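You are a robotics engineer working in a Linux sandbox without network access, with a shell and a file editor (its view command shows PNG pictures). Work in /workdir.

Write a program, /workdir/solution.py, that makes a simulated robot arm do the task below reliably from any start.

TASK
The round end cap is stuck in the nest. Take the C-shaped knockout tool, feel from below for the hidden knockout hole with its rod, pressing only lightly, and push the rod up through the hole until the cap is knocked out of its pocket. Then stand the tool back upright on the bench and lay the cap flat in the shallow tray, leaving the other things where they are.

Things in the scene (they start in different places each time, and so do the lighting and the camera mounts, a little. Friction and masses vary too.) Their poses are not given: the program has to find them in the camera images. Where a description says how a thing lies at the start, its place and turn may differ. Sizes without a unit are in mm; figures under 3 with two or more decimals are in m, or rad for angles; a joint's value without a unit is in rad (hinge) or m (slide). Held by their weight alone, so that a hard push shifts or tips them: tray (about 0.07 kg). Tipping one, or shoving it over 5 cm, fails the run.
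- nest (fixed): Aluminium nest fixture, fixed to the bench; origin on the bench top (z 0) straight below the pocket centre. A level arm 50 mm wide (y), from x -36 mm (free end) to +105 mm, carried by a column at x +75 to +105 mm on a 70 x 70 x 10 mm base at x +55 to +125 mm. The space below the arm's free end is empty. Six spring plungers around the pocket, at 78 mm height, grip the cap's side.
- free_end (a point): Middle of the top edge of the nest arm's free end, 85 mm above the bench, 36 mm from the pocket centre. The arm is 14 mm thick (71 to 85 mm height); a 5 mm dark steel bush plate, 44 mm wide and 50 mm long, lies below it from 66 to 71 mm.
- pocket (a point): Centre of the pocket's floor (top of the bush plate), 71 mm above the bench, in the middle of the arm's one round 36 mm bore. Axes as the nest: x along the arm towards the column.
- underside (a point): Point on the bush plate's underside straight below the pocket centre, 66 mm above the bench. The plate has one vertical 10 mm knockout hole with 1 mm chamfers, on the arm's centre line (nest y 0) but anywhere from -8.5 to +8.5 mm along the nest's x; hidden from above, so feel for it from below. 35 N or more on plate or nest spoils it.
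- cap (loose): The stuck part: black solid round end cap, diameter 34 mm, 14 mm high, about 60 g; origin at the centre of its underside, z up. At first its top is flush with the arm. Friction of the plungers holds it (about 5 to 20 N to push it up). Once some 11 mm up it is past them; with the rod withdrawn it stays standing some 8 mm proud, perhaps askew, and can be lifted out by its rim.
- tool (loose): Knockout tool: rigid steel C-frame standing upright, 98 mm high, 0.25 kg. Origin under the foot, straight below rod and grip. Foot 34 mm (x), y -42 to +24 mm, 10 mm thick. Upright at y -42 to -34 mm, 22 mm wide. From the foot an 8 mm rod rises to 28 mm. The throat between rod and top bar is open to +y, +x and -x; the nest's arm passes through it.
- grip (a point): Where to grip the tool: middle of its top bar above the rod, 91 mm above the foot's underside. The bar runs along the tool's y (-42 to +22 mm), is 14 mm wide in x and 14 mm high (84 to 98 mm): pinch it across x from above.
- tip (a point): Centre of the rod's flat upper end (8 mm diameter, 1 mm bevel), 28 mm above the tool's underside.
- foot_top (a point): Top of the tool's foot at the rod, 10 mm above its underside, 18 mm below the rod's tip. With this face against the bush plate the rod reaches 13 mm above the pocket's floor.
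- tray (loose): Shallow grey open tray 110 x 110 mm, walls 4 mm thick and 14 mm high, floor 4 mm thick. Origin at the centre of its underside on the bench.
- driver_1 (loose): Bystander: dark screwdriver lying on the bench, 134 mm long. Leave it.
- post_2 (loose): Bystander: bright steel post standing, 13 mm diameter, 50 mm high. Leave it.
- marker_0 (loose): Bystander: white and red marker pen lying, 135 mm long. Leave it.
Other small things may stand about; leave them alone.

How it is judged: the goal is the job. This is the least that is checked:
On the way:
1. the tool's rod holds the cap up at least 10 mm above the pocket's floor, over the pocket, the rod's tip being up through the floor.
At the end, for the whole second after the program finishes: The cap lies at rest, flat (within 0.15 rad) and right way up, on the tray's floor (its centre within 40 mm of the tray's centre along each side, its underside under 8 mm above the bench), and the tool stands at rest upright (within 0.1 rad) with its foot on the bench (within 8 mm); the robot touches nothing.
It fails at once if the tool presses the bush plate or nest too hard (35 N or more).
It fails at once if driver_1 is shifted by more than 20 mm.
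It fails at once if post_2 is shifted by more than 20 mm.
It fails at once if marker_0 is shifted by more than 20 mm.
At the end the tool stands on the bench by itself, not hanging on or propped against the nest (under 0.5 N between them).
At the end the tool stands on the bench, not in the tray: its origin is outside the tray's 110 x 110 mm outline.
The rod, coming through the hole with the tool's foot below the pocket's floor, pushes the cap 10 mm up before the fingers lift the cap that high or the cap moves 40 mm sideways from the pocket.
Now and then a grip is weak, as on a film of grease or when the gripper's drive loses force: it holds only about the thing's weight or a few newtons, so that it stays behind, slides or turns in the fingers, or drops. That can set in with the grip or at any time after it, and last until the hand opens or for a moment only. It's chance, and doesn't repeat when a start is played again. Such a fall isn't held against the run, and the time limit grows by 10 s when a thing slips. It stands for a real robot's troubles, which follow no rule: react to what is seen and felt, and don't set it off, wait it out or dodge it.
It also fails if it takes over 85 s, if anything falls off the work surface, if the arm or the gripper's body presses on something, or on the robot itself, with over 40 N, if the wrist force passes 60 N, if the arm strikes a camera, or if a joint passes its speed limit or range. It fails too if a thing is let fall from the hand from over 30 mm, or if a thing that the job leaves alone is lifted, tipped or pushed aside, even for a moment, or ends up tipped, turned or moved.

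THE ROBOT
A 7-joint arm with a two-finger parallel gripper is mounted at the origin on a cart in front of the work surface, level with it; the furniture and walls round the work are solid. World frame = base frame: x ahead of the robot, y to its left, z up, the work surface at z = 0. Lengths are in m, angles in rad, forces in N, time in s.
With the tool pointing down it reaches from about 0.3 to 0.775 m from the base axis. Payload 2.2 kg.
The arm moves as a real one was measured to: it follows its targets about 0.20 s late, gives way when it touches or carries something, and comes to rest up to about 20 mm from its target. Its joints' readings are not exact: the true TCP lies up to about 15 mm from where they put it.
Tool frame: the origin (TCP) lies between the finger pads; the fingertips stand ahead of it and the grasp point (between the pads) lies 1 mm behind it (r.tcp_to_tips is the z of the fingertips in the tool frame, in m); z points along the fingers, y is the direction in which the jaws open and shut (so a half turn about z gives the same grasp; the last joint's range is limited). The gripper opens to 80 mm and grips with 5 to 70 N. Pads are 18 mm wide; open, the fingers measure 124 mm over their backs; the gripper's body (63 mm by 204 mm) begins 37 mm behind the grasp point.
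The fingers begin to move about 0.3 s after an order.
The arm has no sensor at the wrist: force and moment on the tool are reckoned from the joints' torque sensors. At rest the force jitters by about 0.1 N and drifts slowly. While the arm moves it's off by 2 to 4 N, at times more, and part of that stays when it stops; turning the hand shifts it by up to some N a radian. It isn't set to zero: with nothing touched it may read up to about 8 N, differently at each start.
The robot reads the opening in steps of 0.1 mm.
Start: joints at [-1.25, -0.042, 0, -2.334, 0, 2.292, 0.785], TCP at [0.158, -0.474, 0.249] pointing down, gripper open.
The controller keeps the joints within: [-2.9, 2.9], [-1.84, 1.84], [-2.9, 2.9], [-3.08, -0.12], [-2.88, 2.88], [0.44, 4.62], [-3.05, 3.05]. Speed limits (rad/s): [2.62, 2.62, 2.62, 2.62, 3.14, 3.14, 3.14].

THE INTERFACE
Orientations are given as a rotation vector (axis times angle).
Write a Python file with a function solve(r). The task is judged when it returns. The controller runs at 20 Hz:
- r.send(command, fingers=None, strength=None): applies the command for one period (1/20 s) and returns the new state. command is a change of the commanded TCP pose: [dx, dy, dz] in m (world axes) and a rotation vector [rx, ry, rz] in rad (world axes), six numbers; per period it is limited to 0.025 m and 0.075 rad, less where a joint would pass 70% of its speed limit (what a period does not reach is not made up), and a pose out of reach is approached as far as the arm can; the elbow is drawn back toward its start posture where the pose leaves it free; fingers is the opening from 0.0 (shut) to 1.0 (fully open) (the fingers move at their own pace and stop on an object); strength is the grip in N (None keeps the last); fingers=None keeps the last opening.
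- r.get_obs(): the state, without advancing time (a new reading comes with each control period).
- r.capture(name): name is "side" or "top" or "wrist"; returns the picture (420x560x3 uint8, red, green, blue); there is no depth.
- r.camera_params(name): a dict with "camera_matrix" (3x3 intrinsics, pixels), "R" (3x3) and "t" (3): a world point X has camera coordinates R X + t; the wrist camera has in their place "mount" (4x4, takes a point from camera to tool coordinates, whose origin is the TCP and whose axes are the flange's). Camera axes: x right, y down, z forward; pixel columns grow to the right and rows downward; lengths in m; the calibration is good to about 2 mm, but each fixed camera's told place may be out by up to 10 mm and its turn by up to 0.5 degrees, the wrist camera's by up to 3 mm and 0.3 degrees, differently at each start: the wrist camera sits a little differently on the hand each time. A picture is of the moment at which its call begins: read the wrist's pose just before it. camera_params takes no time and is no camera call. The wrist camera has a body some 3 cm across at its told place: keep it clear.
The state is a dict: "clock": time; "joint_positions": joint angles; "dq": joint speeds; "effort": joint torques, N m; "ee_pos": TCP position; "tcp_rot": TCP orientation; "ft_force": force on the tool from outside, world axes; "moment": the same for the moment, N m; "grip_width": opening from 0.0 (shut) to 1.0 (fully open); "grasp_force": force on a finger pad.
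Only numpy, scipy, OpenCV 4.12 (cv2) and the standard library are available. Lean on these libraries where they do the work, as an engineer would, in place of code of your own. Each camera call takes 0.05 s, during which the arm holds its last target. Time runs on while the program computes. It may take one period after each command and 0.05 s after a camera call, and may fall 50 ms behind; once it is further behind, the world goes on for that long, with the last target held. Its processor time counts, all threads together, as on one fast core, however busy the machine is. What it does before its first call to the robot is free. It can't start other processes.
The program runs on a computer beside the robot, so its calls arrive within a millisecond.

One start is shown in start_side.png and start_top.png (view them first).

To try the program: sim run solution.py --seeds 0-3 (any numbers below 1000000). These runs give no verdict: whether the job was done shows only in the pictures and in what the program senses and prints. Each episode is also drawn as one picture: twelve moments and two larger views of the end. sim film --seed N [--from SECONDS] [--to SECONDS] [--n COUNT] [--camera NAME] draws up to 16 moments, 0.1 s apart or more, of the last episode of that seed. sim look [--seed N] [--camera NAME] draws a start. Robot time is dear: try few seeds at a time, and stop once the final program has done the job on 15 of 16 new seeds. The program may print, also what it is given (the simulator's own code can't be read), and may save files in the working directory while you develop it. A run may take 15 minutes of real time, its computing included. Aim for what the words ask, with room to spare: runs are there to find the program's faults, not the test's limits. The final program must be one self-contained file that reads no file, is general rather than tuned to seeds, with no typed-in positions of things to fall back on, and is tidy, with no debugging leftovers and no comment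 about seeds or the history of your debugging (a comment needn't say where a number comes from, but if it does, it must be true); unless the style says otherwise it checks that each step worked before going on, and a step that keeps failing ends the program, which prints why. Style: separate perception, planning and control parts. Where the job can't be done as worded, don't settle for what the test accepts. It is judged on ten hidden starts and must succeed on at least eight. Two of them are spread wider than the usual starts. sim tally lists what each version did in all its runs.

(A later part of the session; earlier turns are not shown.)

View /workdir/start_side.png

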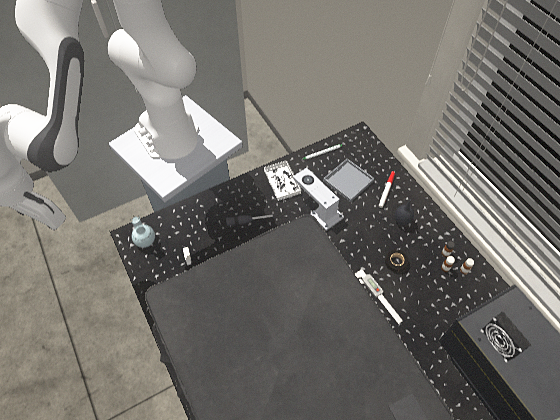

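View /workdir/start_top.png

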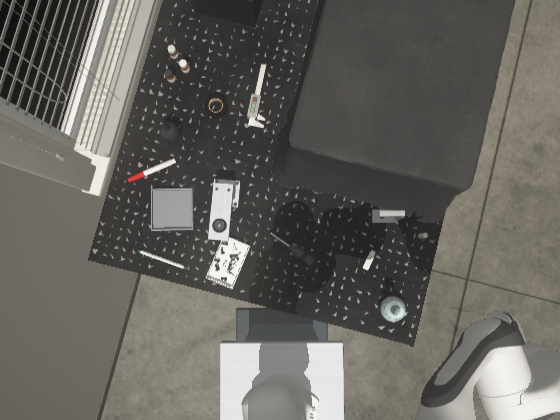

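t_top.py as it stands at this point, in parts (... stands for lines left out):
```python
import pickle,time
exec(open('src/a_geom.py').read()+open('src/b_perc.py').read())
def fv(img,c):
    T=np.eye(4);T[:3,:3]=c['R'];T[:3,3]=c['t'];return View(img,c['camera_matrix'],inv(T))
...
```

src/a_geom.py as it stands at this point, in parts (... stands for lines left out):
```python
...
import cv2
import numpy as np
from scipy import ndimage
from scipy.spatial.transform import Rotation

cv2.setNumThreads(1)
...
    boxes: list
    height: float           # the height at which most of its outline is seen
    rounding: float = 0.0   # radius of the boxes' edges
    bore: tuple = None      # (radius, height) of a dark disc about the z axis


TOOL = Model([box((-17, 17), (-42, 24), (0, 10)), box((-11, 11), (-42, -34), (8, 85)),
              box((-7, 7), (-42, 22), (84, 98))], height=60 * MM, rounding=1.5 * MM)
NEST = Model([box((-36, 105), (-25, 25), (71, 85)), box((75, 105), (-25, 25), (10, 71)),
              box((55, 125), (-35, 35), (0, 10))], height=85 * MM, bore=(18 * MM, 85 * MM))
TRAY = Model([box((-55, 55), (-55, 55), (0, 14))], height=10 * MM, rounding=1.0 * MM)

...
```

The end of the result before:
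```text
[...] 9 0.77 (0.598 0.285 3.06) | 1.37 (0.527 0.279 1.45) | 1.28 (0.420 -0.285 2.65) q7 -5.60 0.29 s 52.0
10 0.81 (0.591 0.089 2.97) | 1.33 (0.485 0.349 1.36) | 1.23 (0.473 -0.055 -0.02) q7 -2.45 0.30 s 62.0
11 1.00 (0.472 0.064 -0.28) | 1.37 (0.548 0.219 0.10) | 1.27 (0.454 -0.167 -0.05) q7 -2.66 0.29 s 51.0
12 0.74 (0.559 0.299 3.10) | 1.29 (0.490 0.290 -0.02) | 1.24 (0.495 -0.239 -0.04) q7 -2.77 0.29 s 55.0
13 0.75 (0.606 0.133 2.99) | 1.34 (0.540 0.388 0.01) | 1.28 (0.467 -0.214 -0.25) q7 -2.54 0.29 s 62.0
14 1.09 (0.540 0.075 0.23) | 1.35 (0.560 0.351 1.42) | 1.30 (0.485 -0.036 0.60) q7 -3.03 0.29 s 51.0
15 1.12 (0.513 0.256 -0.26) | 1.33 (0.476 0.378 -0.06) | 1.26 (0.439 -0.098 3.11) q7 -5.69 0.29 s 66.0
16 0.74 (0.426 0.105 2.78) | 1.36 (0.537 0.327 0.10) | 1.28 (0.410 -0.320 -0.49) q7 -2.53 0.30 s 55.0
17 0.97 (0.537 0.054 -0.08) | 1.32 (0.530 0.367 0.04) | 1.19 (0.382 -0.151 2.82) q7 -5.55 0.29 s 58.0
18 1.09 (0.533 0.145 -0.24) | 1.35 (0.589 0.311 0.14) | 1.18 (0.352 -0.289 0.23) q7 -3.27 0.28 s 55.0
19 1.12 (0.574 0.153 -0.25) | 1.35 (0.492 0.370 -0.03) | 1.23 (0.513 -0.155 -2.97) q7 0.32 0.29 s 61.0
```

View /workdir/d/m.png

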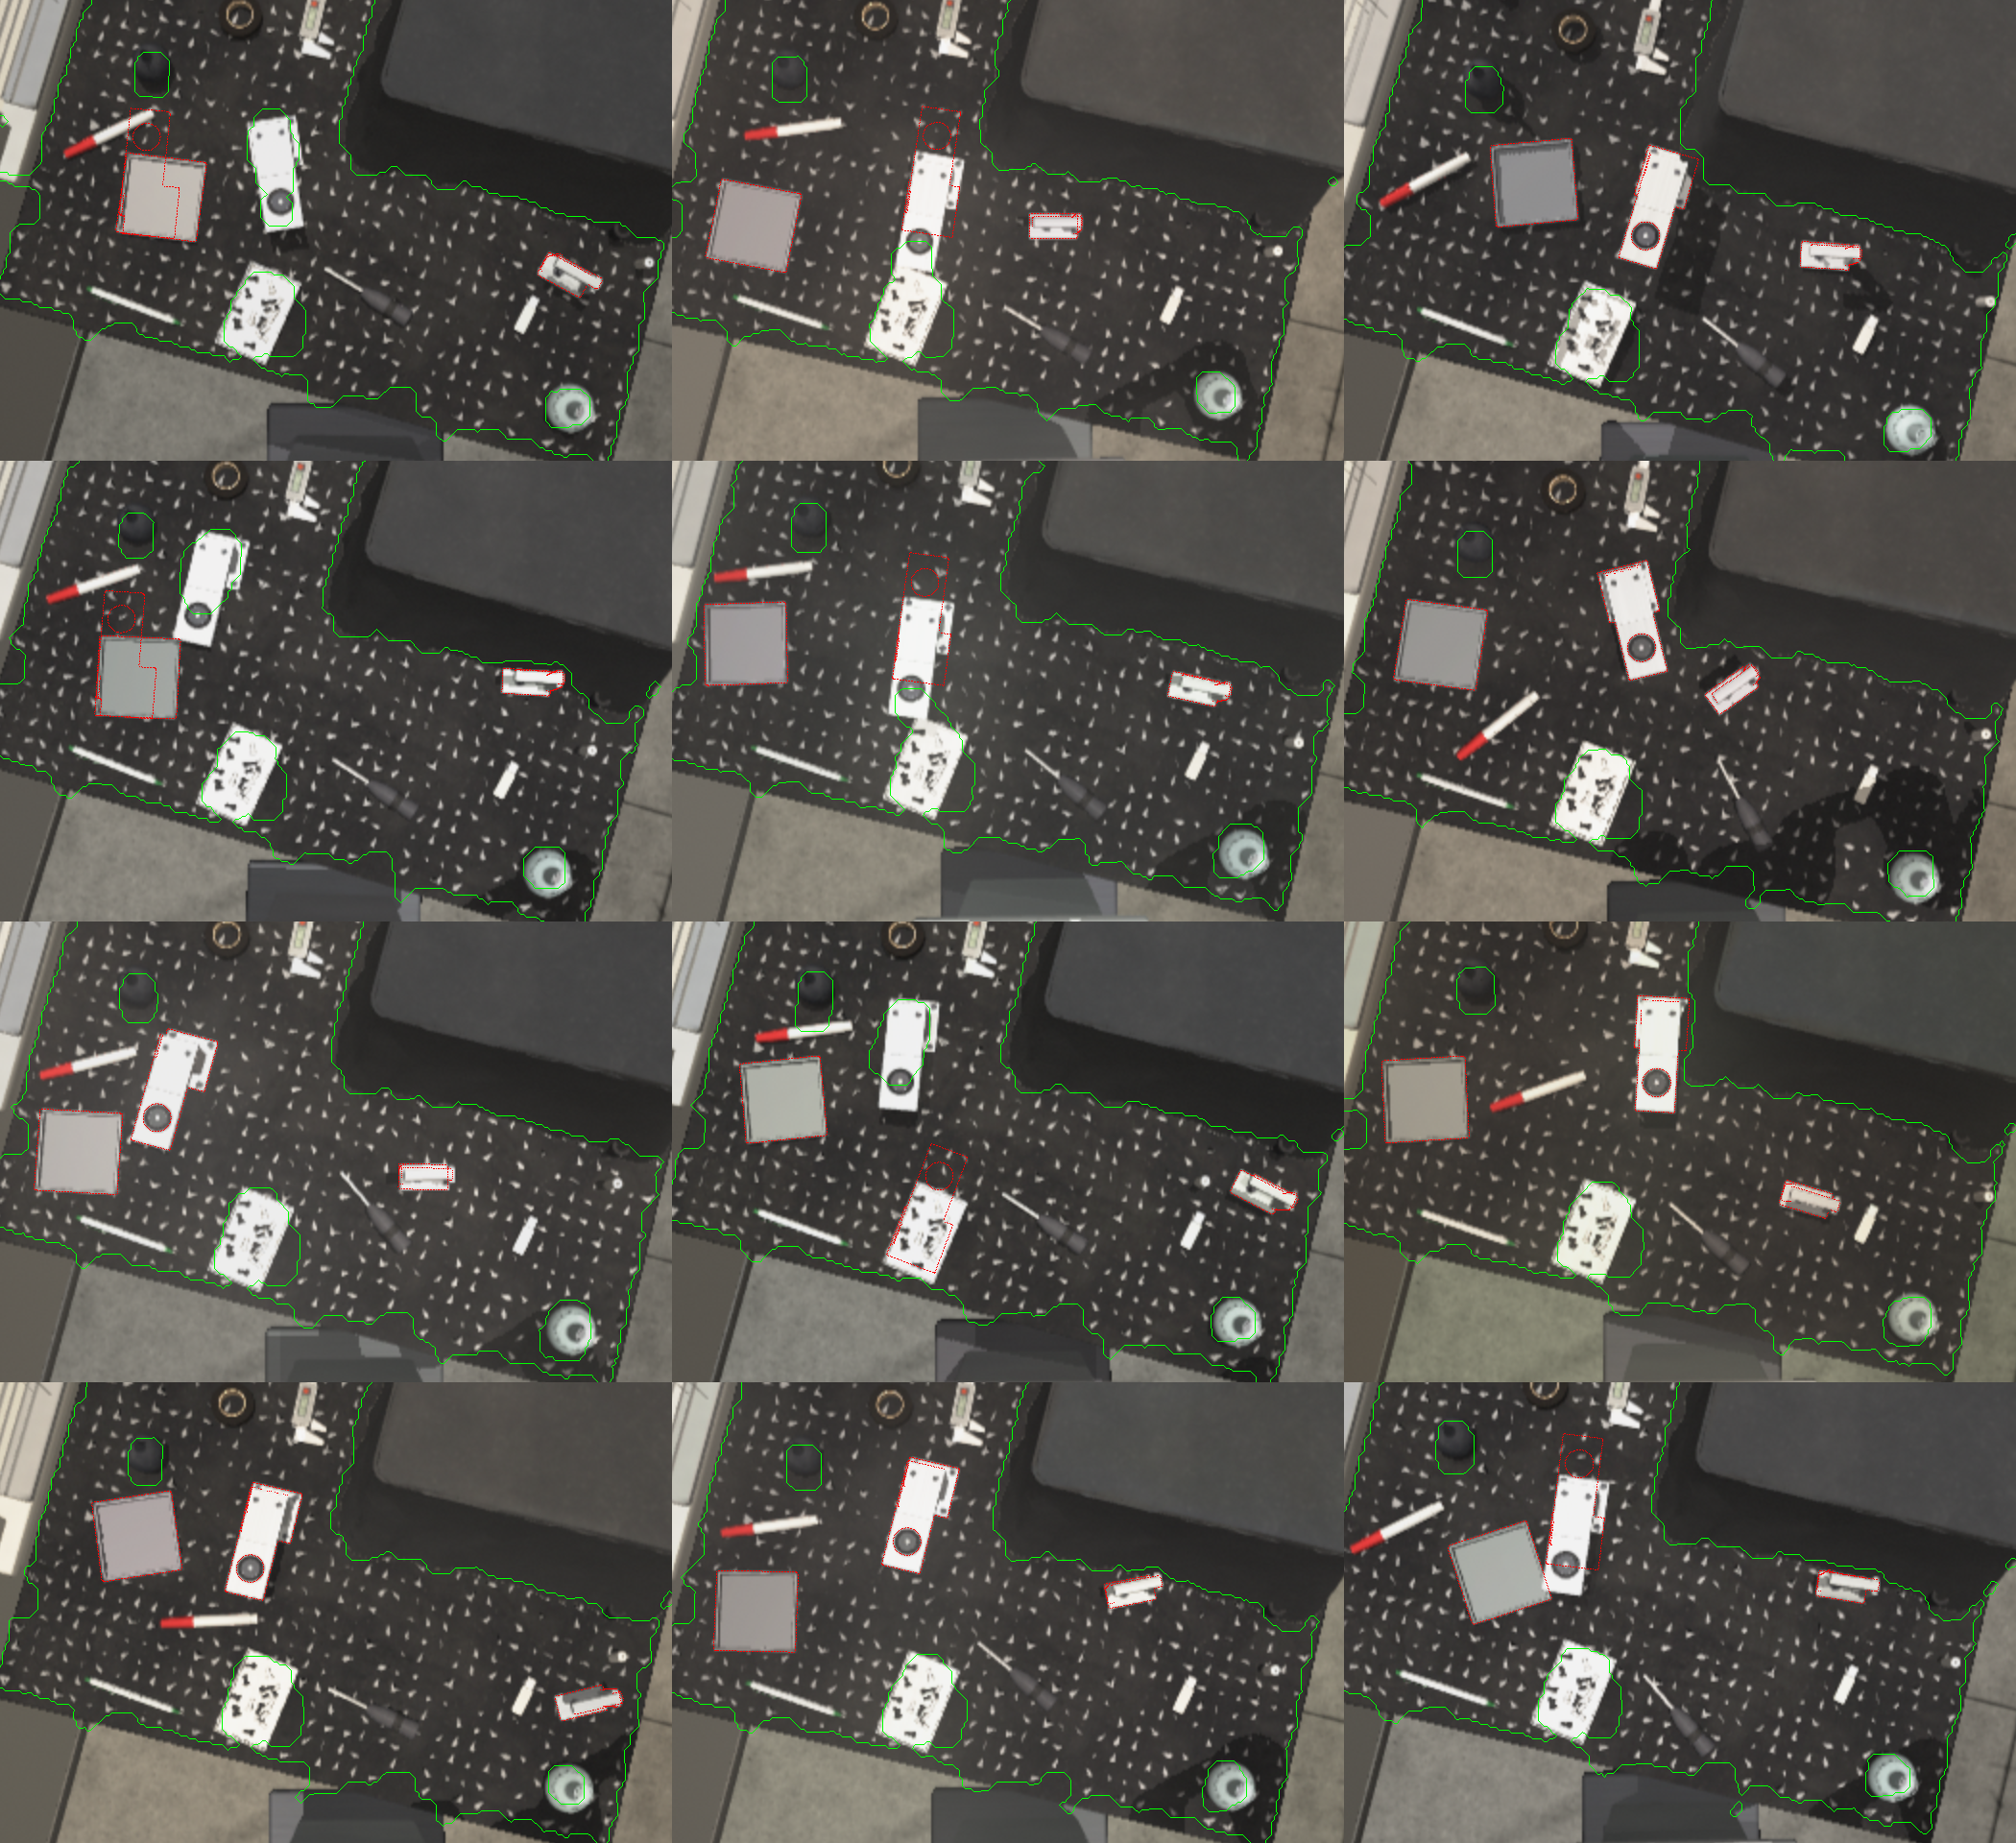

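```bash
cd /workdir; python3 - <<'E'
s=open('src/b_perc.py').read()
s=s.replace('''    def brightness(self, speck_px):
        """0 on the bench, 1 on bright things, with specks narrower than speck_px removed."""''','''    def brightness(self, shine, speck_px):
        """0 on the bench, 1 where `shine` times as bright, with small specks removed."""''')
s=s.replace("(plain / self.bench_level - 1.25) / 0.75","(plain / self.bench_level - 1.25) / (shine - 1.25)")
s=s.replace("view.brightness(3)","view.brightness(model.shine, 3)")
s=s.replace('''    dark = around / max(around.sum(), 1)
    if model.bore:
        disc = np.zeros_like(inside)
        view.draw(disc, apply(T, ring(*model.bore)), origin=origin)
        inside[disc > 0] = 0
        dark = 0.6 * dark + 0.4 * disc / max(disc.sum(), 1)
    return (inside / max(inside.sum(), 1) - dark).astype(np.float32), origin
''','''    pairs = [(inside, around)]
    if model.bore:
        radius, z = model.bore
        disc, collar = np.zeros_like(inside), np.zeros_like(inside)
        view.draw(disc, apply(T, ring(radius, z)), origin=origin)
        view.draw(collar, apply(T, ring(radius + 6 * MM, z)), origin=origin)
        inside[disc > 0] = collar[disc > 0] = 0
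        pairs.append((collar, disc))
    kernel = sum(light / max(light.sum(), 1) - dark / max(dark.sum(), 1) for light, dark in pairs)
    return (kernel / len(pairs)).astype(np.float32), origin
''')
open('src/b_perc.py','w').write(s)
s=open('src/a_geom.py').read()
s=s.replace("    bore: tuple","    shine: float = 2.0      # roughly how many times brighter than the bench it is\n    bore: tuple").replace("height=85 * MM, bore=","height=85 * MM, shine=3.2,\n             bore=")
open('src/a_geom.py','w').write(s)
E
python3 t_top.py
cat > src/d_ctrl.py <<'E'

# ======================================================================================
# Control
# ======================================================================================

PERIOD = 0.05
LINKS = [(0, 0.333, 0), (0, 0, -1), (0, 0.316, 1), (0.0825, 0, 1), (-0.0825, 0.384, -1),
         (0, 0, 1), (0.088, 0, 1)]      # modified DH: a, d, alpha in quarter turns
FLANGE = 0.107
# A spring and friction model of the arm, fitted to its response to slow motions.
JOINT_STIFFNESS = np.diag([40, 30, 50, 25, 35, 25, 10.0])
FLANGE_STIFFNESS = np.diag([400, 400, 400, 15, 15, 15.0])
JOINT_FRICTION = np.array([0.6, 1.1, 0.6, 0.8, 0.8, 0.69, 0.37])


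def jacobian_and_give(q, tcp):
    """The TCP's Jacobian, and the TCP's deflection per joint torque."""
    T, axes, origins = np.eye(4), [], []
    for (a, d, quarter), angle in zip(LINKS, q):
        twist = np.eye(4)
        if quarter:
            twist[1:3, 1:3] = [[0, -quarter], [quarter, 0]]
        T = T @ twist @ pose((a, 0, d), angle)
        axes.append(T[:3, 2])
        origins.append(T[:3, 3])
    axes, origins = np.array(axes), np.array(origins)
    J, J_flange = (np.vstack([np.cross(axes, point - origins).T, axes.T])
                   for point in (tcp, apply(T, [0, 0, FLANGE])))
    return J, J @ inv(JOINT_STIFFNESS + J_flange.T @ FLANGE_STIFFNESS @ J_flange)


class Arm:
    """Makes the soft, sticky arm follow poses closely, and works the fingers."""
    ERROR_CLIP = np.array([1, 1, 1, 5, 5, 5]) * MM
    TRIM_LIMIT = np.array([0.02, 0.02, 0.02, 0.15, 0.15, 0.15])
    FRICTION_ONSET = np.array([1, 1, 1, 1, 2, 2, 4]) * 5e-4

    def __init__(self, robot):
        self.robot = robot
        self.state = robot.get_obs()
        self.command = self.pose
        self.targets = [self.pose] * 4
        self.trim = np.zeros(6)
        self.fingers = self.strength = None

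    @property
    def pose(self):
        return rigid(self.state["ee_pos"], self.state["tcp_rot"])

    @property
    def target(self):
        return self.targets[-1]

    @property
    def force(self):
        return np.array(self.state["ft_force"])

    @property
    def opening(self):
        return self.state["grip_width"] * JAW_SPAN

    @property
    def clock(self):
        return self.state["clock"]

    def tick(self, target, push=None, firmness=1.0):
        """One control period. With `push`, the hand presses upwards with that force instead of
        holding the target's height; `firmness` scales the remaining position feedback."""
        self.targets = self.targets[1:] + [target]
        oldest, due, last, _ = self.targets
        speed = step_between(last, target) / PERIOD
        speed_due = step_between(oldest, last) / (2 * PERIOD)
        J, give = jacobian_and_give(self.state["joint_positions"], self.state["ee_pos"])
        error = step_between(self.pose, due)
        speed_error = speed_due - J @ self.state["dq"]
        offset = np.zeros(6)
        if push is not None:
            for vector in (error, speed, speed_due, speed_error):
                vector[2] = 0
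            error[:2] *= firmness
            offset += give @ J[2] * push
            offset[2] += self.pose[2, 3] - target[2, 3]
        wanted = np.linalg.pinv(J) @ (error + 0.25 * (speed + speed_error))
        offset += give @ (0.9 * JOINT_FRICTION * np.tanh(wanted / self.FRICTION_ONSET))
        self.trim += 2.0 * PERIOD * np.clip(error, -self.ERROR_CLIP, self.ERROR_CLIP)
        self.trim = np.clip(self.trim, -self.TRIM_LIMIT, self.TRIM_LIMIT)
        offset += (self.trim + 1.2 * error + 0.05 * speed_error + 0.15 * speed
                   + 0.2 * (speed - speed_due))
        step = step_between(self.command, moved(target, offset))
        for part, limit in ((step[:3], 0.024), (step[3:], 0.074)):
            part *= min(1.0, limit / (np.linalg.norm(part) + 1e-12))
        self.command = moved(self.command, step)
        self.state = self.robot.send(step, fingers=self.fingers, strength=self.strength)

    def hold(self, seconds):
        for _ in range(round(seconds / PERIOD)):
            self.tick(self.target)

    def settle(self, tolerance=1 * MM, seconds=1.0):
        """Wait until the hand rests at its target; returns the distance that is left."""
        for _ in range(round(seconds / PERIOD)):
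            self.tick(self.target)
            left = np.linalg.norm(step_between(self.pose, self.target) * [1, 1, 1, 0.1, 0.1, 0.1])
            if left < tolerance and np.abs(self.state["dq"]).max() < 0.025:
                break
        return left

    def stop(self):
        """Give up the target and stay where the hand is."""
        self.targets = [self.pose] * 4

    def move(self, *waypoints, speed=0.25, watch=None):
        for target in smooth_path(self.target, waypoints, speed):
            self.tick(target)
            if watch:
                watch()

    def set_fingers(self, opening, strength=None):
        self.fingers, self.strength = opening / JAW_SPAN, strength

    def wait_for_fingers(self):
        self.hold(0.4)
        for _ in range(40):
            before = self.opening
            self.hold(0.1)
            if abs(self.opening - before) < 0.15 * MM:
                break

E
cat > src/c_plan.py <<'E'

# ======================================================================================
# Planning
# ======================================================================================

def smooth_path(start, waypoints, speed, turn_rate=1.25):
    """One pose per control period along straight legs, with the corners and ends eased."""
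    knots = [start, *waypoints]
    times = np.cumsum([0] + [max(np.linalg.norm(s[:3]) / speed, np.linalg.norm(s[3:]) / turn_rate,
                                 1e-3) for s in map(step_between, knots, knots[1:])])
    t = np.minimum(np.arange(0, times[-1] + PERIOD, PERIOD), times[-1])
    xyz = np.stack([np.interp(t, times, [T[i, 3] for T in knots]) for i in range(3)], 1)
    quats = Slerp(times, Rotation.from_matrix([T[:3, :3] for T in knots]))(t).as_quat()
    quats[1:] *= np.cumprod(np.sign(np.sum(quats[1:] * quats[:-1], 1)))[:, None]
    ease = int(np.clip(4 + 24 * min(speed, 2 * times[-1]), 5, 12))
    window = np.hanning(ease + 2)[1:-1]
    track = np.pad(np.c_[xyz, quats], ((ease - 2, ease - 1), (0, 0)), mode="edge")
    track = np.stack([np.convolve(c, window / window.sum(), "valid") for c in track.T], 1)
    turns = Rotation.from_quat(track[:, 3:]).as_rotvec()
    return [rigid(p, turn) for p, turn in zip(track[:, :3], turns)]

E
sed -i 's/import Rotation$/import Rotation, Slerp/' src/a_geom.py
cat > src/x_exp.py <<'E'
import pickle
np.set_printoptions(suppress=True,linewidth=200,precision=2)
def solve(r):
    log=[];shots=[]
    class R:
        def __getattr__(s,n): return getattr(r,n)
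        def send(s,c,**k):
            o=r.send(c,**k); log.append(dict(o,target=arm.target,trim=arm.trim.copy(),tag=tag)); return o
    tag=''
    arm=Arm(R())
    c=r.camera_params('top');T=np.eye(4);T[:3,:3]=c['R'];T[:3,3]=c['t'];v=View(r.capture('top'),c['camera_matrix'],inv(T))
    sy,Y=find_on_bench(v,TRAY,np.pi/2);sn,N=find_on_bench(v,NEST,2*np.pi,[(Y[:2,3],.06)])
    st,T=find_on_bench(v,TOOL,np.pi,[(N[:2,3],.06),(apply(N,[.08,0,0])[:2],.06),(Y[:2,3],.07)])
    if T[0,0]<0: T=T@pose((0,-.02,0),np.pi)
    w=r.camera_params('wrist')
    def look():
        arm.state=r.get_obs();img=r.capture('wrist');v=View(img,w['camera_matrix'],arm.pose@w['mount']);v.hide(arm.pose,finger_shapes(arm.opening));shots.append([img,v,[]]);return v
    def show(n,s,T): print(n,'%.2f t=%.2f'%(s,arm.clock),T[:3,3]*1e3,Rotation.from_matrix(T[:3,:3]).as_euler('xyz')*1e3)
    def loc(v,m,T,reach):
        s=0
        if reach: s,T=match_outline(v,v.brightness(m.shine,7),m,turned(T,(-.1,0,.1)),reach)
        sh,T=fit_outline(v,m,T,(.01,.01,.008,.02,.02,.1));show('fit %.2f'%s,sh,T);shots[-1][2].append((m,T));return T
    G=hand_down((0,-.010,.090),np.pi)
    az=np.arctan2(T[1,3],T[0,3]);up=lambda T,z:shifted(T,(0,0,z))
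    try:
        L=T@pose((-.02,0,.075))@G
        arm.move(hand_down((.23,-.38,.28),.3),hand_down((.36*np.cos(az),.36*np.sin(az),.25),2.3),L);print(arm.settle())
        T0=T;T=loc(look(),TOOL,T,.035);off=T[:3,3]-T0[:3,3];print('off',off*1e3)
        arm.move(up(T@G,.025),speed=.15);print(arm.settle());T=loc(look(),TOOL,T,0)
        arm.move(T@G,speed=.1);print(arm.settle());T=loc(look(),TOOL,T,0)
        arm.set_fingers(0,70);arm.wait_for_fingers();print('width',arm.opening,arm.state['grasp_force'],arm.force);T=loc(look(),TOOL,T,0)
        H=inv(arm.pose)@T
        arm.move(up(arm.target,.07),speed=.15);print(arm.settle(),arm.force);T=loc(look(),TOOL,arm.pose@H,0);H=inv(arm.pose)@T;show('H',0,H)
        N=shifted(N,off)
        arm.move(N@pose((0,-.085,.07))@inv(H),speed=.2);print(arm.settle())
        def both(reach):
            v=look();v0=v.hidden.copy();v.hide(arm.pose@H,[corners(b) for b in TOOL.boxes]);n=loc(v,NEST,N,reach)
            v.hidden=v0;v.hide(n,[corners(b) for b in NEST.boxes]);t=loc(v,TOOL,arm.pose@H,0);show('H',0,inv(arm.pose)@t);return n
        show('N0',0,N);N=both(.03)
        arm.move(N@pose((0,-.06,.031))@inv(H),speed=.15);print(arm.settle());N=both(0)
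        arm.move(N@pose((-.007,0,.031))@inv(H),speed=.08);print(arm.settle());N=both(0)
        arm.move(N@pose((-.007,0,.034))@inv(H),speed=.08);print(arm.settle());f0=arm.force;print('f0',f0)
        tag='touch'
        for i in range(24): arm.tick(arm.target,push=min(5,1+i*.5))
        both(0);tag='sweep'
        z0=arm.pose[2,3]
        for i in range(70):
            arm.tick(N@pose((-.007+i*.00025,0,.038))@inv(H),push=5)
            if apply(inv(N)@arm.pose@H,TOOL_TIP)[2]>.0685: break
        tag='push';F=5
        for i in range(140):
            z=apply(inv(N)@arm.pose@H,TOOL_TIP)[2]
            if z<.0715 or np.diff([o['ee_pos'][2] for o in log[-2:]])[0]<.0002: F=min(F+.25,26)
            tag='push %.1f'%F
            arm.tick(arm.target,push=F,firmness=0)
            if z>.0825: break
        tag='hold'
        for i in range(8): arm.tick(arm.target,push=3,firmness=0)
        both(0);arm.stop();tag='down';arm.move(up(arm.pose,-.027),speed=.04);arm.settle();both(0)
        arm.move(N@pose((0,-.07,.031))@inv(H),speed=.08);arm.settle();both(0)
        for o in log:
            if o['tag']: print(o['tag'],'%.2f'%o['clock'],apply(inv(N)@rigid(o['ee_pos'],o['tcp_rot'])@H,TOOL_TIP)*1e3,N[:3,:3].T@(o['ft_force']-f0))
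    finally:
        pickle.dump((log,[(i,v.K,v.camera,v.hidden,[({id(TOOL):'TOOL',id(NEST):'NEST'}[id(m)],T) for m,T in f]) for i,v,f in shots]),open('d/x.pkl','wb'))
E
cat > sheet.py <<'E'
import sys
from t_top import *
log,shots=pickle.load(open(sys.argv[1],'rb'));ims=[]
sel=[int(a) for a in sys.argv[2:]] or range(len(shots));print(len(shots),'shots')
for k in sel:
    img,K,cam,hid,fits=shots[k]
    v=View(img,K,cam);im=img.copy();v.hidden=hid*0
    for c in cv2.findContours(hid,cv2.RETR_LIST,cv2.CHAIN_APPROX_NONE)[0]: cv2.polylines(im,[c],True,(0,0,255))
    for m,T in fits:
        if m in ('TOOL','NEST','TRAY'): overlay(im,v,globals()[m],T)
        else: cv2.polylines(im,[v.project(apply(T,ring(.017,.014))).round().astype('i4')],True,(0,255,0))
    cv2.putText(im,str(k),(5,20),0,.7,(255,255,0));ims.append(im)
w=4 if len(ims)>9 else 3
while len(ims)%w: ims.append(im*0)
cv2.imwrite('d/m.png',np.vstack([np.hstack(ims[i:i+w]) for i in range(0,len(ims),w)])[...,::-1])
E
cat src/[a-d]_*.py src/x_exp.py > p2.py; sim run p2.py --seeds 0; python3 sheet.py d/x.pkl
```

View /workdir/d/m.png

```text
0 1.19 (0.521 0.167 -0.29) | 1.30 (0.460 0.320 0.21) | 1.24 (0.467 -0.137 0.18) q7 -2.83 0.32 s 53.0
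1 1.16 (0.490 0.096 0.27) | 1.29 (0.557 0.340 1.35) | 1.19 (0.492 -0.125 0.18) q7 -2.78 0.32 s 54.0
2 1.20 (0.527 0.166 -0.24) | 1.36 (0.588 0.335 0.28) | 1.31 (0.483 -0.157 3.05) q7 -5.72 0.31 s 52.0
3 1.14 (0.506 0.054 0.05) | 1.35 (0.559 0.349 1.44) | 1.26 (0.497 -0.165 -0.08) q7 -2.60 0.30 s 58.0
4 1.21 (0.510 0.165 -0.25) | 1.34 (0.497 0.299 0.28) | 1.26 (0.447 -0.103 2.85) q7 -5.43 0.31 s 54.0
5 1.18 (0.457 0.095 -0.13) | 1.35 (0.488 0.397 -0.07) | 1.25 (0.454 -0.103 0.08) q7 -2.66 0.31 s 58.0
6 1.17 (0.469 0.058 -0.07) | 1.35 (0.487 0.329 1.30) | 1.29 (0.327 -0.339 2.65) q7 -5.81 0.32 s 59.0
7 1.14 (0.524 0.140 -0.16) | 1.23 (0.521 0.234 0.31) | 1.24 (0.495 -0.236 2.97) q7 -5.77 0.31 s 56.0
8 1.16 (0.475 0.129 0.17) | 1.41 (0.499 0.326 1.42) | 1.24 (0.446 -0.225 2.76) q7 -5.58 0.31 s 57.0
9 1.11 (0.514 0.108 0.16) | 1.37 (0.527 0.279 1.45) | 1.28 (0.420 -0.285 2.65) q7 -5.60 0.30 s 52.0
10 1.13 (0.453 0.116 -0.21) | 1.33 (0.485 0.349 1.36) | 1.23 (0.473 -0.055 -0.02) q7 -2.45 0.30 s 62.0
11 1.11 (0.472 0.064 -0.28) | 1.37 (0.548 0.219 0.10) | 1.27 (0.454 -0.167 -0.05) q7 -2.66 0.30 s 51.0
12 1.17 (0.567 0.199 -0.19) | 1.29 (0.490 0.290 -0.02) | 1.24 (0.495 -0.239 -0.04) q7 -2.77 0.30 s 55.0
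13 1.14 (0.469 0.154 -0.14) | 1.34 (0.540 0.388 0.01) | 1.28 (0.467 -0.214 -0.25) q7 -2.54 0.30 s 62.0
14 1.19 (0.540 0.075 0.22) | 1.35 (0.560 0.351 1.42) | 1.30 (0.485 -0.036 0.60) q7 -3.03 0.31 s 51.0
15 1.22 (0.513 0.256 -0.26) | 1.33 (0.476 0.378 -0.06) | 1.26 (0.439 -0.098 3.11) q7 -5.69 0.31 s 66.0
16 1.19 (0.551 0.157 -0.09) | 1.36 (0.537 0.327 0.10) | 1.28 (0.410 -0.320 -0.49) q7 -2.53 0.31 s 55.0
17 1.11 (0.537 0.054 -0.08) | 1.32 (0.530 0.367 0.04) | 1.19 (0.382 -0.151 2.82) q7 -5.55 0.31 s 58.0
18 1.18 (0.533 0.145 -0.24) | 1.35 (0.589 0.311 0.14) | 1.18 (0.352 -0.289 0.23) q7 -3.27 0.31 s 55.0
19 1.21 (0.574 0.153 -0.25) | 1.35 (0.492 0.370 -0.03) | 1.23 (0.513 -0.155 -2.97) q7 0.32 0.31 s 61.0
seed 0: ran (26.88 s, 0.28 s of it while the program computed)
  peaks (forces smoothed over 0.04 s; joint_speed as a share of its limit): {'wrist_N': 10.95, 'joint_speed': 0.43}
  printed:
    0.0009947776984429349
    fit 0.70 0.93 t=5.13 [ 468.76 -144.53    5.68] [-21.96 -10.89 179.95]
    off [ 2.16 -7.75  5.68]
    0.000641581894121707
    fit 0.00 0.92 t=6.53 [ 468.67 -143.05    5.49] [-21.58 -11.94 179.99]
    0.0007289509827112286
    fit 0.00 0.93 t=7.73 [ 468.54 -142.32    5.5 ] [-20.47 -11.92 183.01]
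    width 0.06309366459627329 70.00337719917297 [10.19 -7.2  -6.53]
    fit 0.00 0.95 t=8.48 [ 468.23 -142.34    6.07] [-22.96 -11.76 184.36]
    0.001405606188410329 [ 8.71 -8.62 -8.55]
    fit 0.00 0.96 t=10.33 [ 468.2  -141.84   74.83] [-22.32  -9.53 182.45]
    H 0.00 t=10.33 [ 0.18 10.9  89.27] [3140.02   -1.48 3139.08]
    0.0009299103733868389
    N0 0.00 t=12.68 [523.5  159.35   5.68] [   0.     -0.   -293.66]
    fit 0.60 0.95 t=12.68 [526.28 158.9    4.76] [  -3.42  -28.37 -304.88]
    fit 0.00 0.98 t=12.68 [498.67  78.61  75.17] [  -0.13   -0.09 -290.17]
    H 0.00 t=12.68 [ 0.13 10.8  89.38] [3140.74   -1.27 3137.56]
    0.0004965655652003517
    fit 0.00 0.87 t=14.08 [525.63 160.42   5.56] [  -4.69  -29.98 -300.27]
    fit 0.00 0.97 t=14.08 [507.25 102.18  35.66] [  -4.26  -29.03 -301.6 ]
    H 0.00 t=14.08 [ 0.15 10.8  89.33] [3140.57   -0.82 3137.63]
    0.0006122366557779012
    fit 0.00 0.71 t=15.93 [525.41 160.94   6.74] [  -6.26  -27.67 -298.99]
    fit 0.00 1.00 t=15.93 [517.99 162.43  36.14] [  -5.72  -30.12 -297.29]
    H 0.00 t=15.93 [ 0.44 10.85 89.11] [3140.13   -1.13 3134.38]
    0.00035678506057142074
    f0 [  6.54 -10.98  -8.47]
    fit 0.00 0.62 t=18.33 [525.5  160.81   6.89] [  -7.09  -25.98 -300.15]
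    fit 0.00 0.99 t=18.33 [517.76 163.57  44.9 ] [  -6.21  -28.5  -294.73]
    H 0.00 t=18.33 [ 0.39 10.83 89.13] [3140.05   -1.06 3135.2 ]
    fit 0.00 0.87 t=22.98 [525.34 160.38   6.78] [  -6.74  -20.05 -299.56]
    fit 0.00 0.95 t=22.98 [530.71 160.17  62.93] [  -6.28  -26.4  -297.06]
    H 0.00 t=22.98 [ 0.4  10.82 89.15] [3139.82   -1.66 3136.58]
    fit 0.00 0.74 t=24.13 [525.25 160.85   6.48] [  -7.34  -24.95 -298.92]
    fit 0.00 0.94 t=24.13 [531.32 160.22  36.3 ] [  -4.53  -27.67 -296.11]
    H 0.00 t=24.13 [ 0.36 10.88 89.16] [3140.74   -1.38 3136.15]
    fit 0.00 0.74 t=25.53 [525.77 160.46   5.49] [  -5.36  -30.22 -299.41]
    fit 0.00 0.93 t=25.53 [503.63  95.07  38.64] [  -5.62  -27.99 -294.89]
    H 0.00 t=25.53 [ 0.15 10.79 89.34] [3140.49   -1.   3137.93]
    touch 17.18 [-6.85 -0.02 61.82] [ 0.03 -0.18 -0.55]
    touch 17.23 [-6.83 -0.05 61.82] [ 0.08 -0.54 -0.22]
    touch 17.28 [-6.89  0.04 61.83] [ 0.07 -0.   -0.51]
    touch 17.33 [-6.94  0.13 61.87] [-0.1  -0.22 -0.75]
    touch 17.38 [-6.83  0.14 62.03] [ 0.33 -0.33 -0.56]
    touch 17.43 [-6.61  0.05 62.28] [ 0.11 -0.87 -0.93]
    touch 17.48 [-6.35  0.17 62.82] [-0.24 -1.53 -1.47]
    touch 17.53 [-6.05  0.44 63.78] [-0.15 -1.76 -2.17]
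    touch 17.58 [-5.71  0.63 65.09] [-0.54 -1.3  -2.25]
    touch 17.63 [-5.7   0.69 66.39] [  0.35   1.56 -16.2 ]
    touch 17.68 [-6.55  0.46 66.2 ] [-0.89 -0.53 -6.11]
    touch 17.73 [-6.78  0.32 66.25] [-0.63 -0.25 -6.29]
    touch 17.78 [-6.74  0.34 66.27] [-1.06 -0.06 -6.55]
    touch 17.83 [-6.68  0.23 66.26] [-1.75  0.28 -6.78]
    touch 17.88 [-6.72  0.26 66.25] [-1.51 -0.37 -6.39]
    touch 17.93 [-6.77  0.26 66.23] [-0.89 -0.15 -5.7 ]
    touch 17.98 [-6.89  0.26 66.25] [-0.49 -0.35 -6.69]
    touch 18.03 [-6.89  0.19 66.25] [-0.26  0.11 -5.99]
    touch 18.08 [-6.88  0.17 66.24] [-0.35  0.58 -6.25]
    touch 18.13 [-6.82  0.06 66.23] [-0.75  0.65 -5.67]
    touch 18.18 [-6.81  0.02 66.22] [-0.66  0.39 -5.85]
    touch 18.23 [-6.83  0.06 66.22] [-0.74 -0.63 -5.27]
    touch 18.28 [-6.82  0.05 66.23] [-0.57 -0.5  -5.33]
    touch 18.33 [-6.82  0.08 66.23] [-0.5  -0.63 -5.53]
    sweep 18.43 [-6.8   0.07 66.23] [-0.87 -0.68 -5.2 ]
    sweep 18.48 [-6.78  0.05 66.25] [-0.76 -0.64 -5.35]
    sweep 18.53 [-6.8   0.03 66.21] [-0.62 -0.13 -5.22]
    sweep 18.58 [-6.76  0.01 66.26] [-0.72  0.24 -6.74]
    sweep 18.63 [-6.65 -0.05 66.26] [-1.07  0.12 -6.62]
    sweep 18.68 [-6.55 -0.04 66.28] [-1.76 -0.14 -5.72]
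    sweep 18.73 [-6.45 -0.15 66.27] [-1.8   0.34 -6.22]
    sweep 18.78 [-6.28 -0.36 66.25] [-1.78  0.65 -6.25]
    sweep 18.83 [-5.89 -0.74 66.25] [-1.72  0.25 -6.26]
    sweep 18.88 [-5.6  -0.99 66.24] [-0.77 -0.48 -6.04]
    sweep 18.93 [-5.5  -0.87 66.24] [-0.5  -1.16 -6.12]
    sweep 18.98 [-5.37 -0.67 66.25] [-0.53 -1.52 -6.12]
    sweep 19.03 [-5.14 -0.6  66.25] [-0.89 -0.99 -6.06]
    sweep 19.08 [-4.81 -0.67 66.23] [-0.8  -0.77 -5.87]
    sweep 19.13 [-4.51 -0.74 66.21] [-0.49 -0.31 -5.99]
    sweep 19.18 [-4.33 -0.71 66.22] [-1.   -1.1  -5.69]
    sweep 19.23 [-4.16 -0.57 66.23] [-0.78 -0.45 -5.53]
    sweep 19.28 [-3.87 -0.49 66.23] [-1.28 -0.32 -5.89]
    sweep 19.33 [-3.39 -0.59 66.21] [-1.7  -0.23 -6.28]
    sweep 19.38 [-2.86 -0.77 66.21] [-1.7  -0.35 -6.35]
    sweep 19.43 [-2.42 -0.82 66.21] [-1.2  -0.78 -5.98]
    sweep 19.48 [-2.28 -0.7  66.2 ] [-1.09 -0.72 -6.28]
    sweep 19.53 [-2.21 -0.66 66.19] [-0.92 -0.73 -6.02]
    sweep 19.58 [-2.02 -0.63 66.18] [-0.85  0.17 -5.82]
    sweep 19.63 [-1.73 -0.65 66.19] [-0.92  0.46 -5.57]
    sweep 19.68 [-1.49 -0.61 66.17] [-1.09 -0.09 -5.17]
    sweep 19.73 [-1.27 -0.46 66.16] [-0.76 -0.32 -4.93]
    sweep 19.78 [-1.09 -0.32 66.17] [-0.6  -0.24 -5.04]
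    sweep 19.83 [-0.81 -0.26 66.19] [-1.15  0.13 -5.19]
    sweep 19.88 [-0.39 -0.33 66.18] [-1.43  0.51 -5.3 ]
    sweep 19.93 [ 0.12 -0.47 66.17] [-1.24  0.41 -5.36]
    sweep 19.98 [ 0.49 -0.45 66.17] [-1.09 -0.5  -4.61]
    sweep 20.03 [ 0.59 -0.36 66.16] [-0.91 -0.31 -4.84]
    sweep 20.08 [ 0.7  -0.24 66.17] [-1.3   0.19 -4.8 ]
    sweep 20.13 [ 0.96 -0.27 66.15] [-1.61  0.86 -4.63]
    sweep 20.18 [ 1.35 -0.36 66.19] [-1.23  0.8  -4.98]
    sweep 20.23 [ 1.71 -0.42 66.16] [-1.13  0.01 -5.05]
    sweep 20.28 [ 1.9  -0.32 66.18] [-1.22 -0.6  -4.97]
    sweep 20.33 [ 1.94 -0.24 66.19] [-0.81 -0.53 -4.99]
    sweep 20.38 [ 2.09 -0.17 66.19] [-1.1  -0.33 -4.97]
    sweep 20.43 [ 2.46 -0.24 66.18] [-0.58  0.1  -5.34]
    sweep 20.48 [ 2.96 -0.36 66.2 ] [-0.23  0.14 -5.41]
    sweep 20.53 [ 3.37 -0.29 66.31] [ 0.11 -0.37 -5.07]
    sweep 20.58 [ 3.57 -0.14 66.38] [-0.17 -0.01 -5.02]
    sweep 20.63 [ 3.67 -0.11 66.46] [-0.02 -0.37 -5.49]
    sweep 20.68 [ 3.79 -0.13 66.5 ] [-0.25 -0.14 -5.  ]
    sweep 20.73 [ 4.44 -0.01 66.88] [-0.52  0.05 -0.41]
    sweep 20.78 [ 6.23  0.76 68.16] [-0.56 -0.11 -0.28]
    sweep 20.83 [ 7.05  1.09 69.18] [-1.21 -1.98  0.43]
    push 5.2 20.88 [ 6.71  0.86 69.8 ] [-1.02 -0.71 -0.65]
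    push 5.5 20.93 [ 6.89  0.9  71.02] [-1.95 -1.8  -1.28]
    push 5.8 20.98 [ 7.23  0.88 71.59] [-2.33 -1.45 -0.04]
    push 5.8 21.03 [ 7.2   0.74 71.73] [-1.73 -0.82 -1.45]
    push 6.0 21.08 [ 7.08  0.67 72.26] [-1.24 -0.66 -4.45]
    push 6.0 21.13 [ 7.14  0.71 72.54] [-0.83 -1.24 -4.07]
    push 6.0 21.18 [ 7.16  0.71 72.69] [-1.48 -0.82 -4.79]
    push 6.2 21.23 [ 7.12  0.68 72.8 ] [-1.22 -0.69 -4.65]
    push 6.5 21.28 [ 7.14  0.72 72.83] [-1.62 -0.7  -3.13]
    push 6.8 21.33 [ 7.16  0.69 72.9 ] [-1.16 -0.45 -3.92]
    push 7.0 21.38 [ 7.19  0.7  73.05] [-1.66 -0.46 -5.35]
    push 7.2 21.43 [ 7.2   0.73 73.1 ] [-1.54 -0.86 -3.73]
    push 7.5 21.48 [ 7.28  0.76 73.16] [-1.77 -1.13 -3.84]
    push 7.8 21.53 [ 7.32  0.77 73.2 ] [-1.91 -1.   -3.96]
    push 8.0 21.58 [ 7.34  0.78 73.3 ] [-1.9  -1.12 -5.31]
    push 8.2 21.63 [ 7.38  0.8  73.41] [-1.91 -1.5  -5.43]
    push 8.5 21.68 [ 7.38  0.79 73.51] [-1.83 -0.95 -4.91]
    push 8.8 21.73 [ 7.3   0.76 73.66] [-1.91 -0.25 -5.43]
    push 9.0 21.78 [ 7.42  0.82 73.8 ] [-1.67 -0.79 -4.62]
    push 9.2 21.83 [ 7.49  0.85 73.95] [-2.34 -0.91 -5.56]
    push 9.5 21.88 [ 7.5   0.84 74.15] [-2.12 -1.07 -5.7 ]
    push 9.8 21.93 [ 7.39  0.77 74.55] [-1.64 -0.32 -6.11]
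    push 9.8 21.98 [ 7.31  0.69 75.14] [-2.15 -0.23 -5.77]
    push 9.8 22.03 [ 7.6   0.82 75.61] [-2.52 -1.58 -4.4 ]
    push 9.8 22.08 [ 7.81  0.87 75.81] [-3.41 -1.97 -4.13]
    push 9.8 22.13 [ 7.68  0.8  76.07] [-2.73 -0.49 -6.93]
    push 9.8 22.18 [ 7.37  0.68 76.47] [-1.73 -0.33 -6.6 ]
    push 9.8 22.23 [ 7.59  0.79 76.86] [-2.94 -1.3  -4.65]
    push 9.8 22.28 [ 7.78  0.74 77.02] [-3.25 -0.75 -4.38]
    push 10.0 22.33 [ 7.91  0.79 77.28] [-3.39 -1.09 -5.73]
    push 10.0 22.38 [ 7.9   0.76 77.84] [-3.17 -1.21 -1.85]
    push 10.0 22.43 [ 8.05  0.8  79.28] [-3.16 -1.48 -1.28]
    push 10.0 22.48 [ 8.01  0.65 81.11] [-2.64 -1.37 -3.16]
    push 10.0 22.53 [ 8.25  0.69 83.43] [-3.48 -2.63 -1.75]
    push 10.0 22.58 [ 7.58  0.63 84.06] [-1.32 -1.3  -5.12]
    hold 22.63 [ 7.43  0.66 84.11] [ 0.38 -0.21 -9.77]
    hold 22.68 [ 7.21  0.5  84.02] [ 1.03  0.88 -9.54]
    hold 22.73 [ 7.07  0.52 83.89] [ 0.53 -0.23 -4.01]
    hold 22.78 [ 7.08  0.51 83.89] [ 0.84 -0.38 -4.47]
    hold 22.83 [ 7.12  0.52 83.91] [ 0.66  0.02 -4.23]
    hold 22.88 [ 7.09  0.52 83.88] [ 0.47 -0.14 -4.44]
    hold 22.93 [ 7.12  0.52 83.91] [ 0.44 -0.04 -4.43]
    hold 22.98 [ 7.1   0.53 83.91] [ 0.65 -0.08 -4.39]
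    down 23.08 [ 7.11  0.55 83.91] [ 0.58 -0.83 -4.14]
    down 23.13 [ 7.09  0.54 83.89] [ 0.67 -0.9  -3.79]
    down 23.18 [ 7.03  0.45 83.56] [-0.33 -0.72 -1.23]
    down 23.23 [ 7.02  0.48 82.76] [-0.47 -0.42  0.06]
    down 23.28 [ 6.97  0.54 81.08] [-0.8  -0.74 -0.16]
    down 23.33 [ 6.84  0.56 78.51] [ 0.03 -0.   -0.09]
    down 23.38 [ 6.83  0.55 75.54] [-0.56 -0.36 -0.56]
    down 23.43 [ 6.81  0.45 72.59] [-0.42  0.09 -0.11]
    down 23.48 [ 6.71  0.37 70.04] [-0.22  0.59 -0.01]
    down 23.53 [ 6.54  0.34 67.98] [-0.18  0.08 -0.17]
    down 23.58 [ 6.41  0.57 66.45] [ 0.65 -0.73 -0.54]
    down 23.63 [ 6.43  0.93 65.3 ] [ 0.05 -1.2  -0.37]
    down 23.68 [ 6.62  1.17 64.22] [-0.78 -0.9   0.74]
    down 23.73 [ 6.93  1.1  62.94] [-0.05 -1.43  0.14]
    down 23.78 [ 7.18  0.73 61.24] [ 0.21 -0.85  0.13]
    down 23.83 [ 7.17  0.37 59.19] [ 0.52 -0.81 -0.69]
    down 23.88 [ 6.75  0.31 57.11] [ 0.09 -0.73 -1.05]
    down 23.93 [ 6.12  0.51 55.62] [ 0.01  0.23 -2.05]
    down 23.98 [ 5.69  0.95 55.47] [-0.25  0.46 -1.4 ]
    down 24.03 [ 5.91  1.25 56.19] [ 0.33  0.19 -1.61]
    down 24.08 [ 6.45  1.22 57.05] [ 0.78 -0.15 -1.4 ]
    down 24.13 [ 6.87  0.84 57.28] [ 0.87 -0.05 -1.71]
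    down 24.23 [ 6.72  0.53 56.87] [ 0.75 -0.2  -1.28]
    down 24.28 [ 6.6   0.55 56.77] [ 0.8   0.19 -1.55]
    down 24.33 [ 6.53  0.45 56.76] [ 1.26  0.15 -1.12]
    down 24.38 [ 6.46 -0.57 56.68] [ 0.72  0.99 -0.44]
    down 24.43 [ 6.36 -3.65 56.43] [ 0.33  0.95 -0.  ]
    down 24.48 [ 6.38 -9.06 56.08] [-1.35  1.22 -1.06]
    down 24.53 [  6.56 -15.77  55.87] [-0.78  0.64 -0.53]
    down 24.58 [  6.9  -22.35  55.99] [0.2  0.21 0.13]
    down 24.63 [  7.06 -27.56  56.5 ] [-0.3  -0.73 -0.33]
    down 24.68 [  6.55 -30.68  57.27] [-1.05 -0.4   0.33]
    down 24.73 [  5.43 -32.28  58.1 ] [-1.74 -0.44  0.27]
    down 24.78 [  4.02 -33.63  58.72] [-1.87  1.37 -0.09]
    down 24.83 [  2.75 -35.82  58.99] [-1.05  1.16 -0.06]
    down 24.88 [  1.86 -39.44  58.83] [-1.91  0.86 -0.22]
    down 24.93 [  1.44 -44.33  58.42] [-0.94  1.53 -0.72]
    down 24.98 [  1.59 -50.06  58.  ] [ 0.31 -0.07 -0.53]
    down 25.03 [  2.13 -56.07  57.73] [ 0.32 -0.44 -1.24]
    down 25.08 [  2.84 -61.77  57.74] [-0.42  0.35 -1.69]
    down 25.13 [  3.23 -66.49  58.03] [ 0.76 -0.45 -1.25]
    down 25.18 [  2.92 -69.85  58.51] [ 0.08 -1.   -1.74]
    down 25.23 [  1.8  -71.42  59.1 ] [-0.24 -1.48 -1.2 ]
    down 25.28 [  0.43 -71.43  59.66] [-0.67 -1.39 -0.29]
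    down 25.33 [ -0.32 -70.29  59.94] [-0.54  0.48 -0.69]
    down 25.38 [ -0.58 -69.09  59.96] [ 0.05  0.39 -0.72]
    down 25.43 [ -0.61 -68.55  59.85] [0.81 1.01 0.02]
    down 25.48 [ -0.67 -68.89  59.66] [ 0.21 -0.02  0.12]
    down 25.53 [ -0.54 -69.47  59.56] [-0.5  -0.41  0.15]
seed 0 drawn, picture: /workdir/pics/film_49_0.png
1 run
12 shots
```

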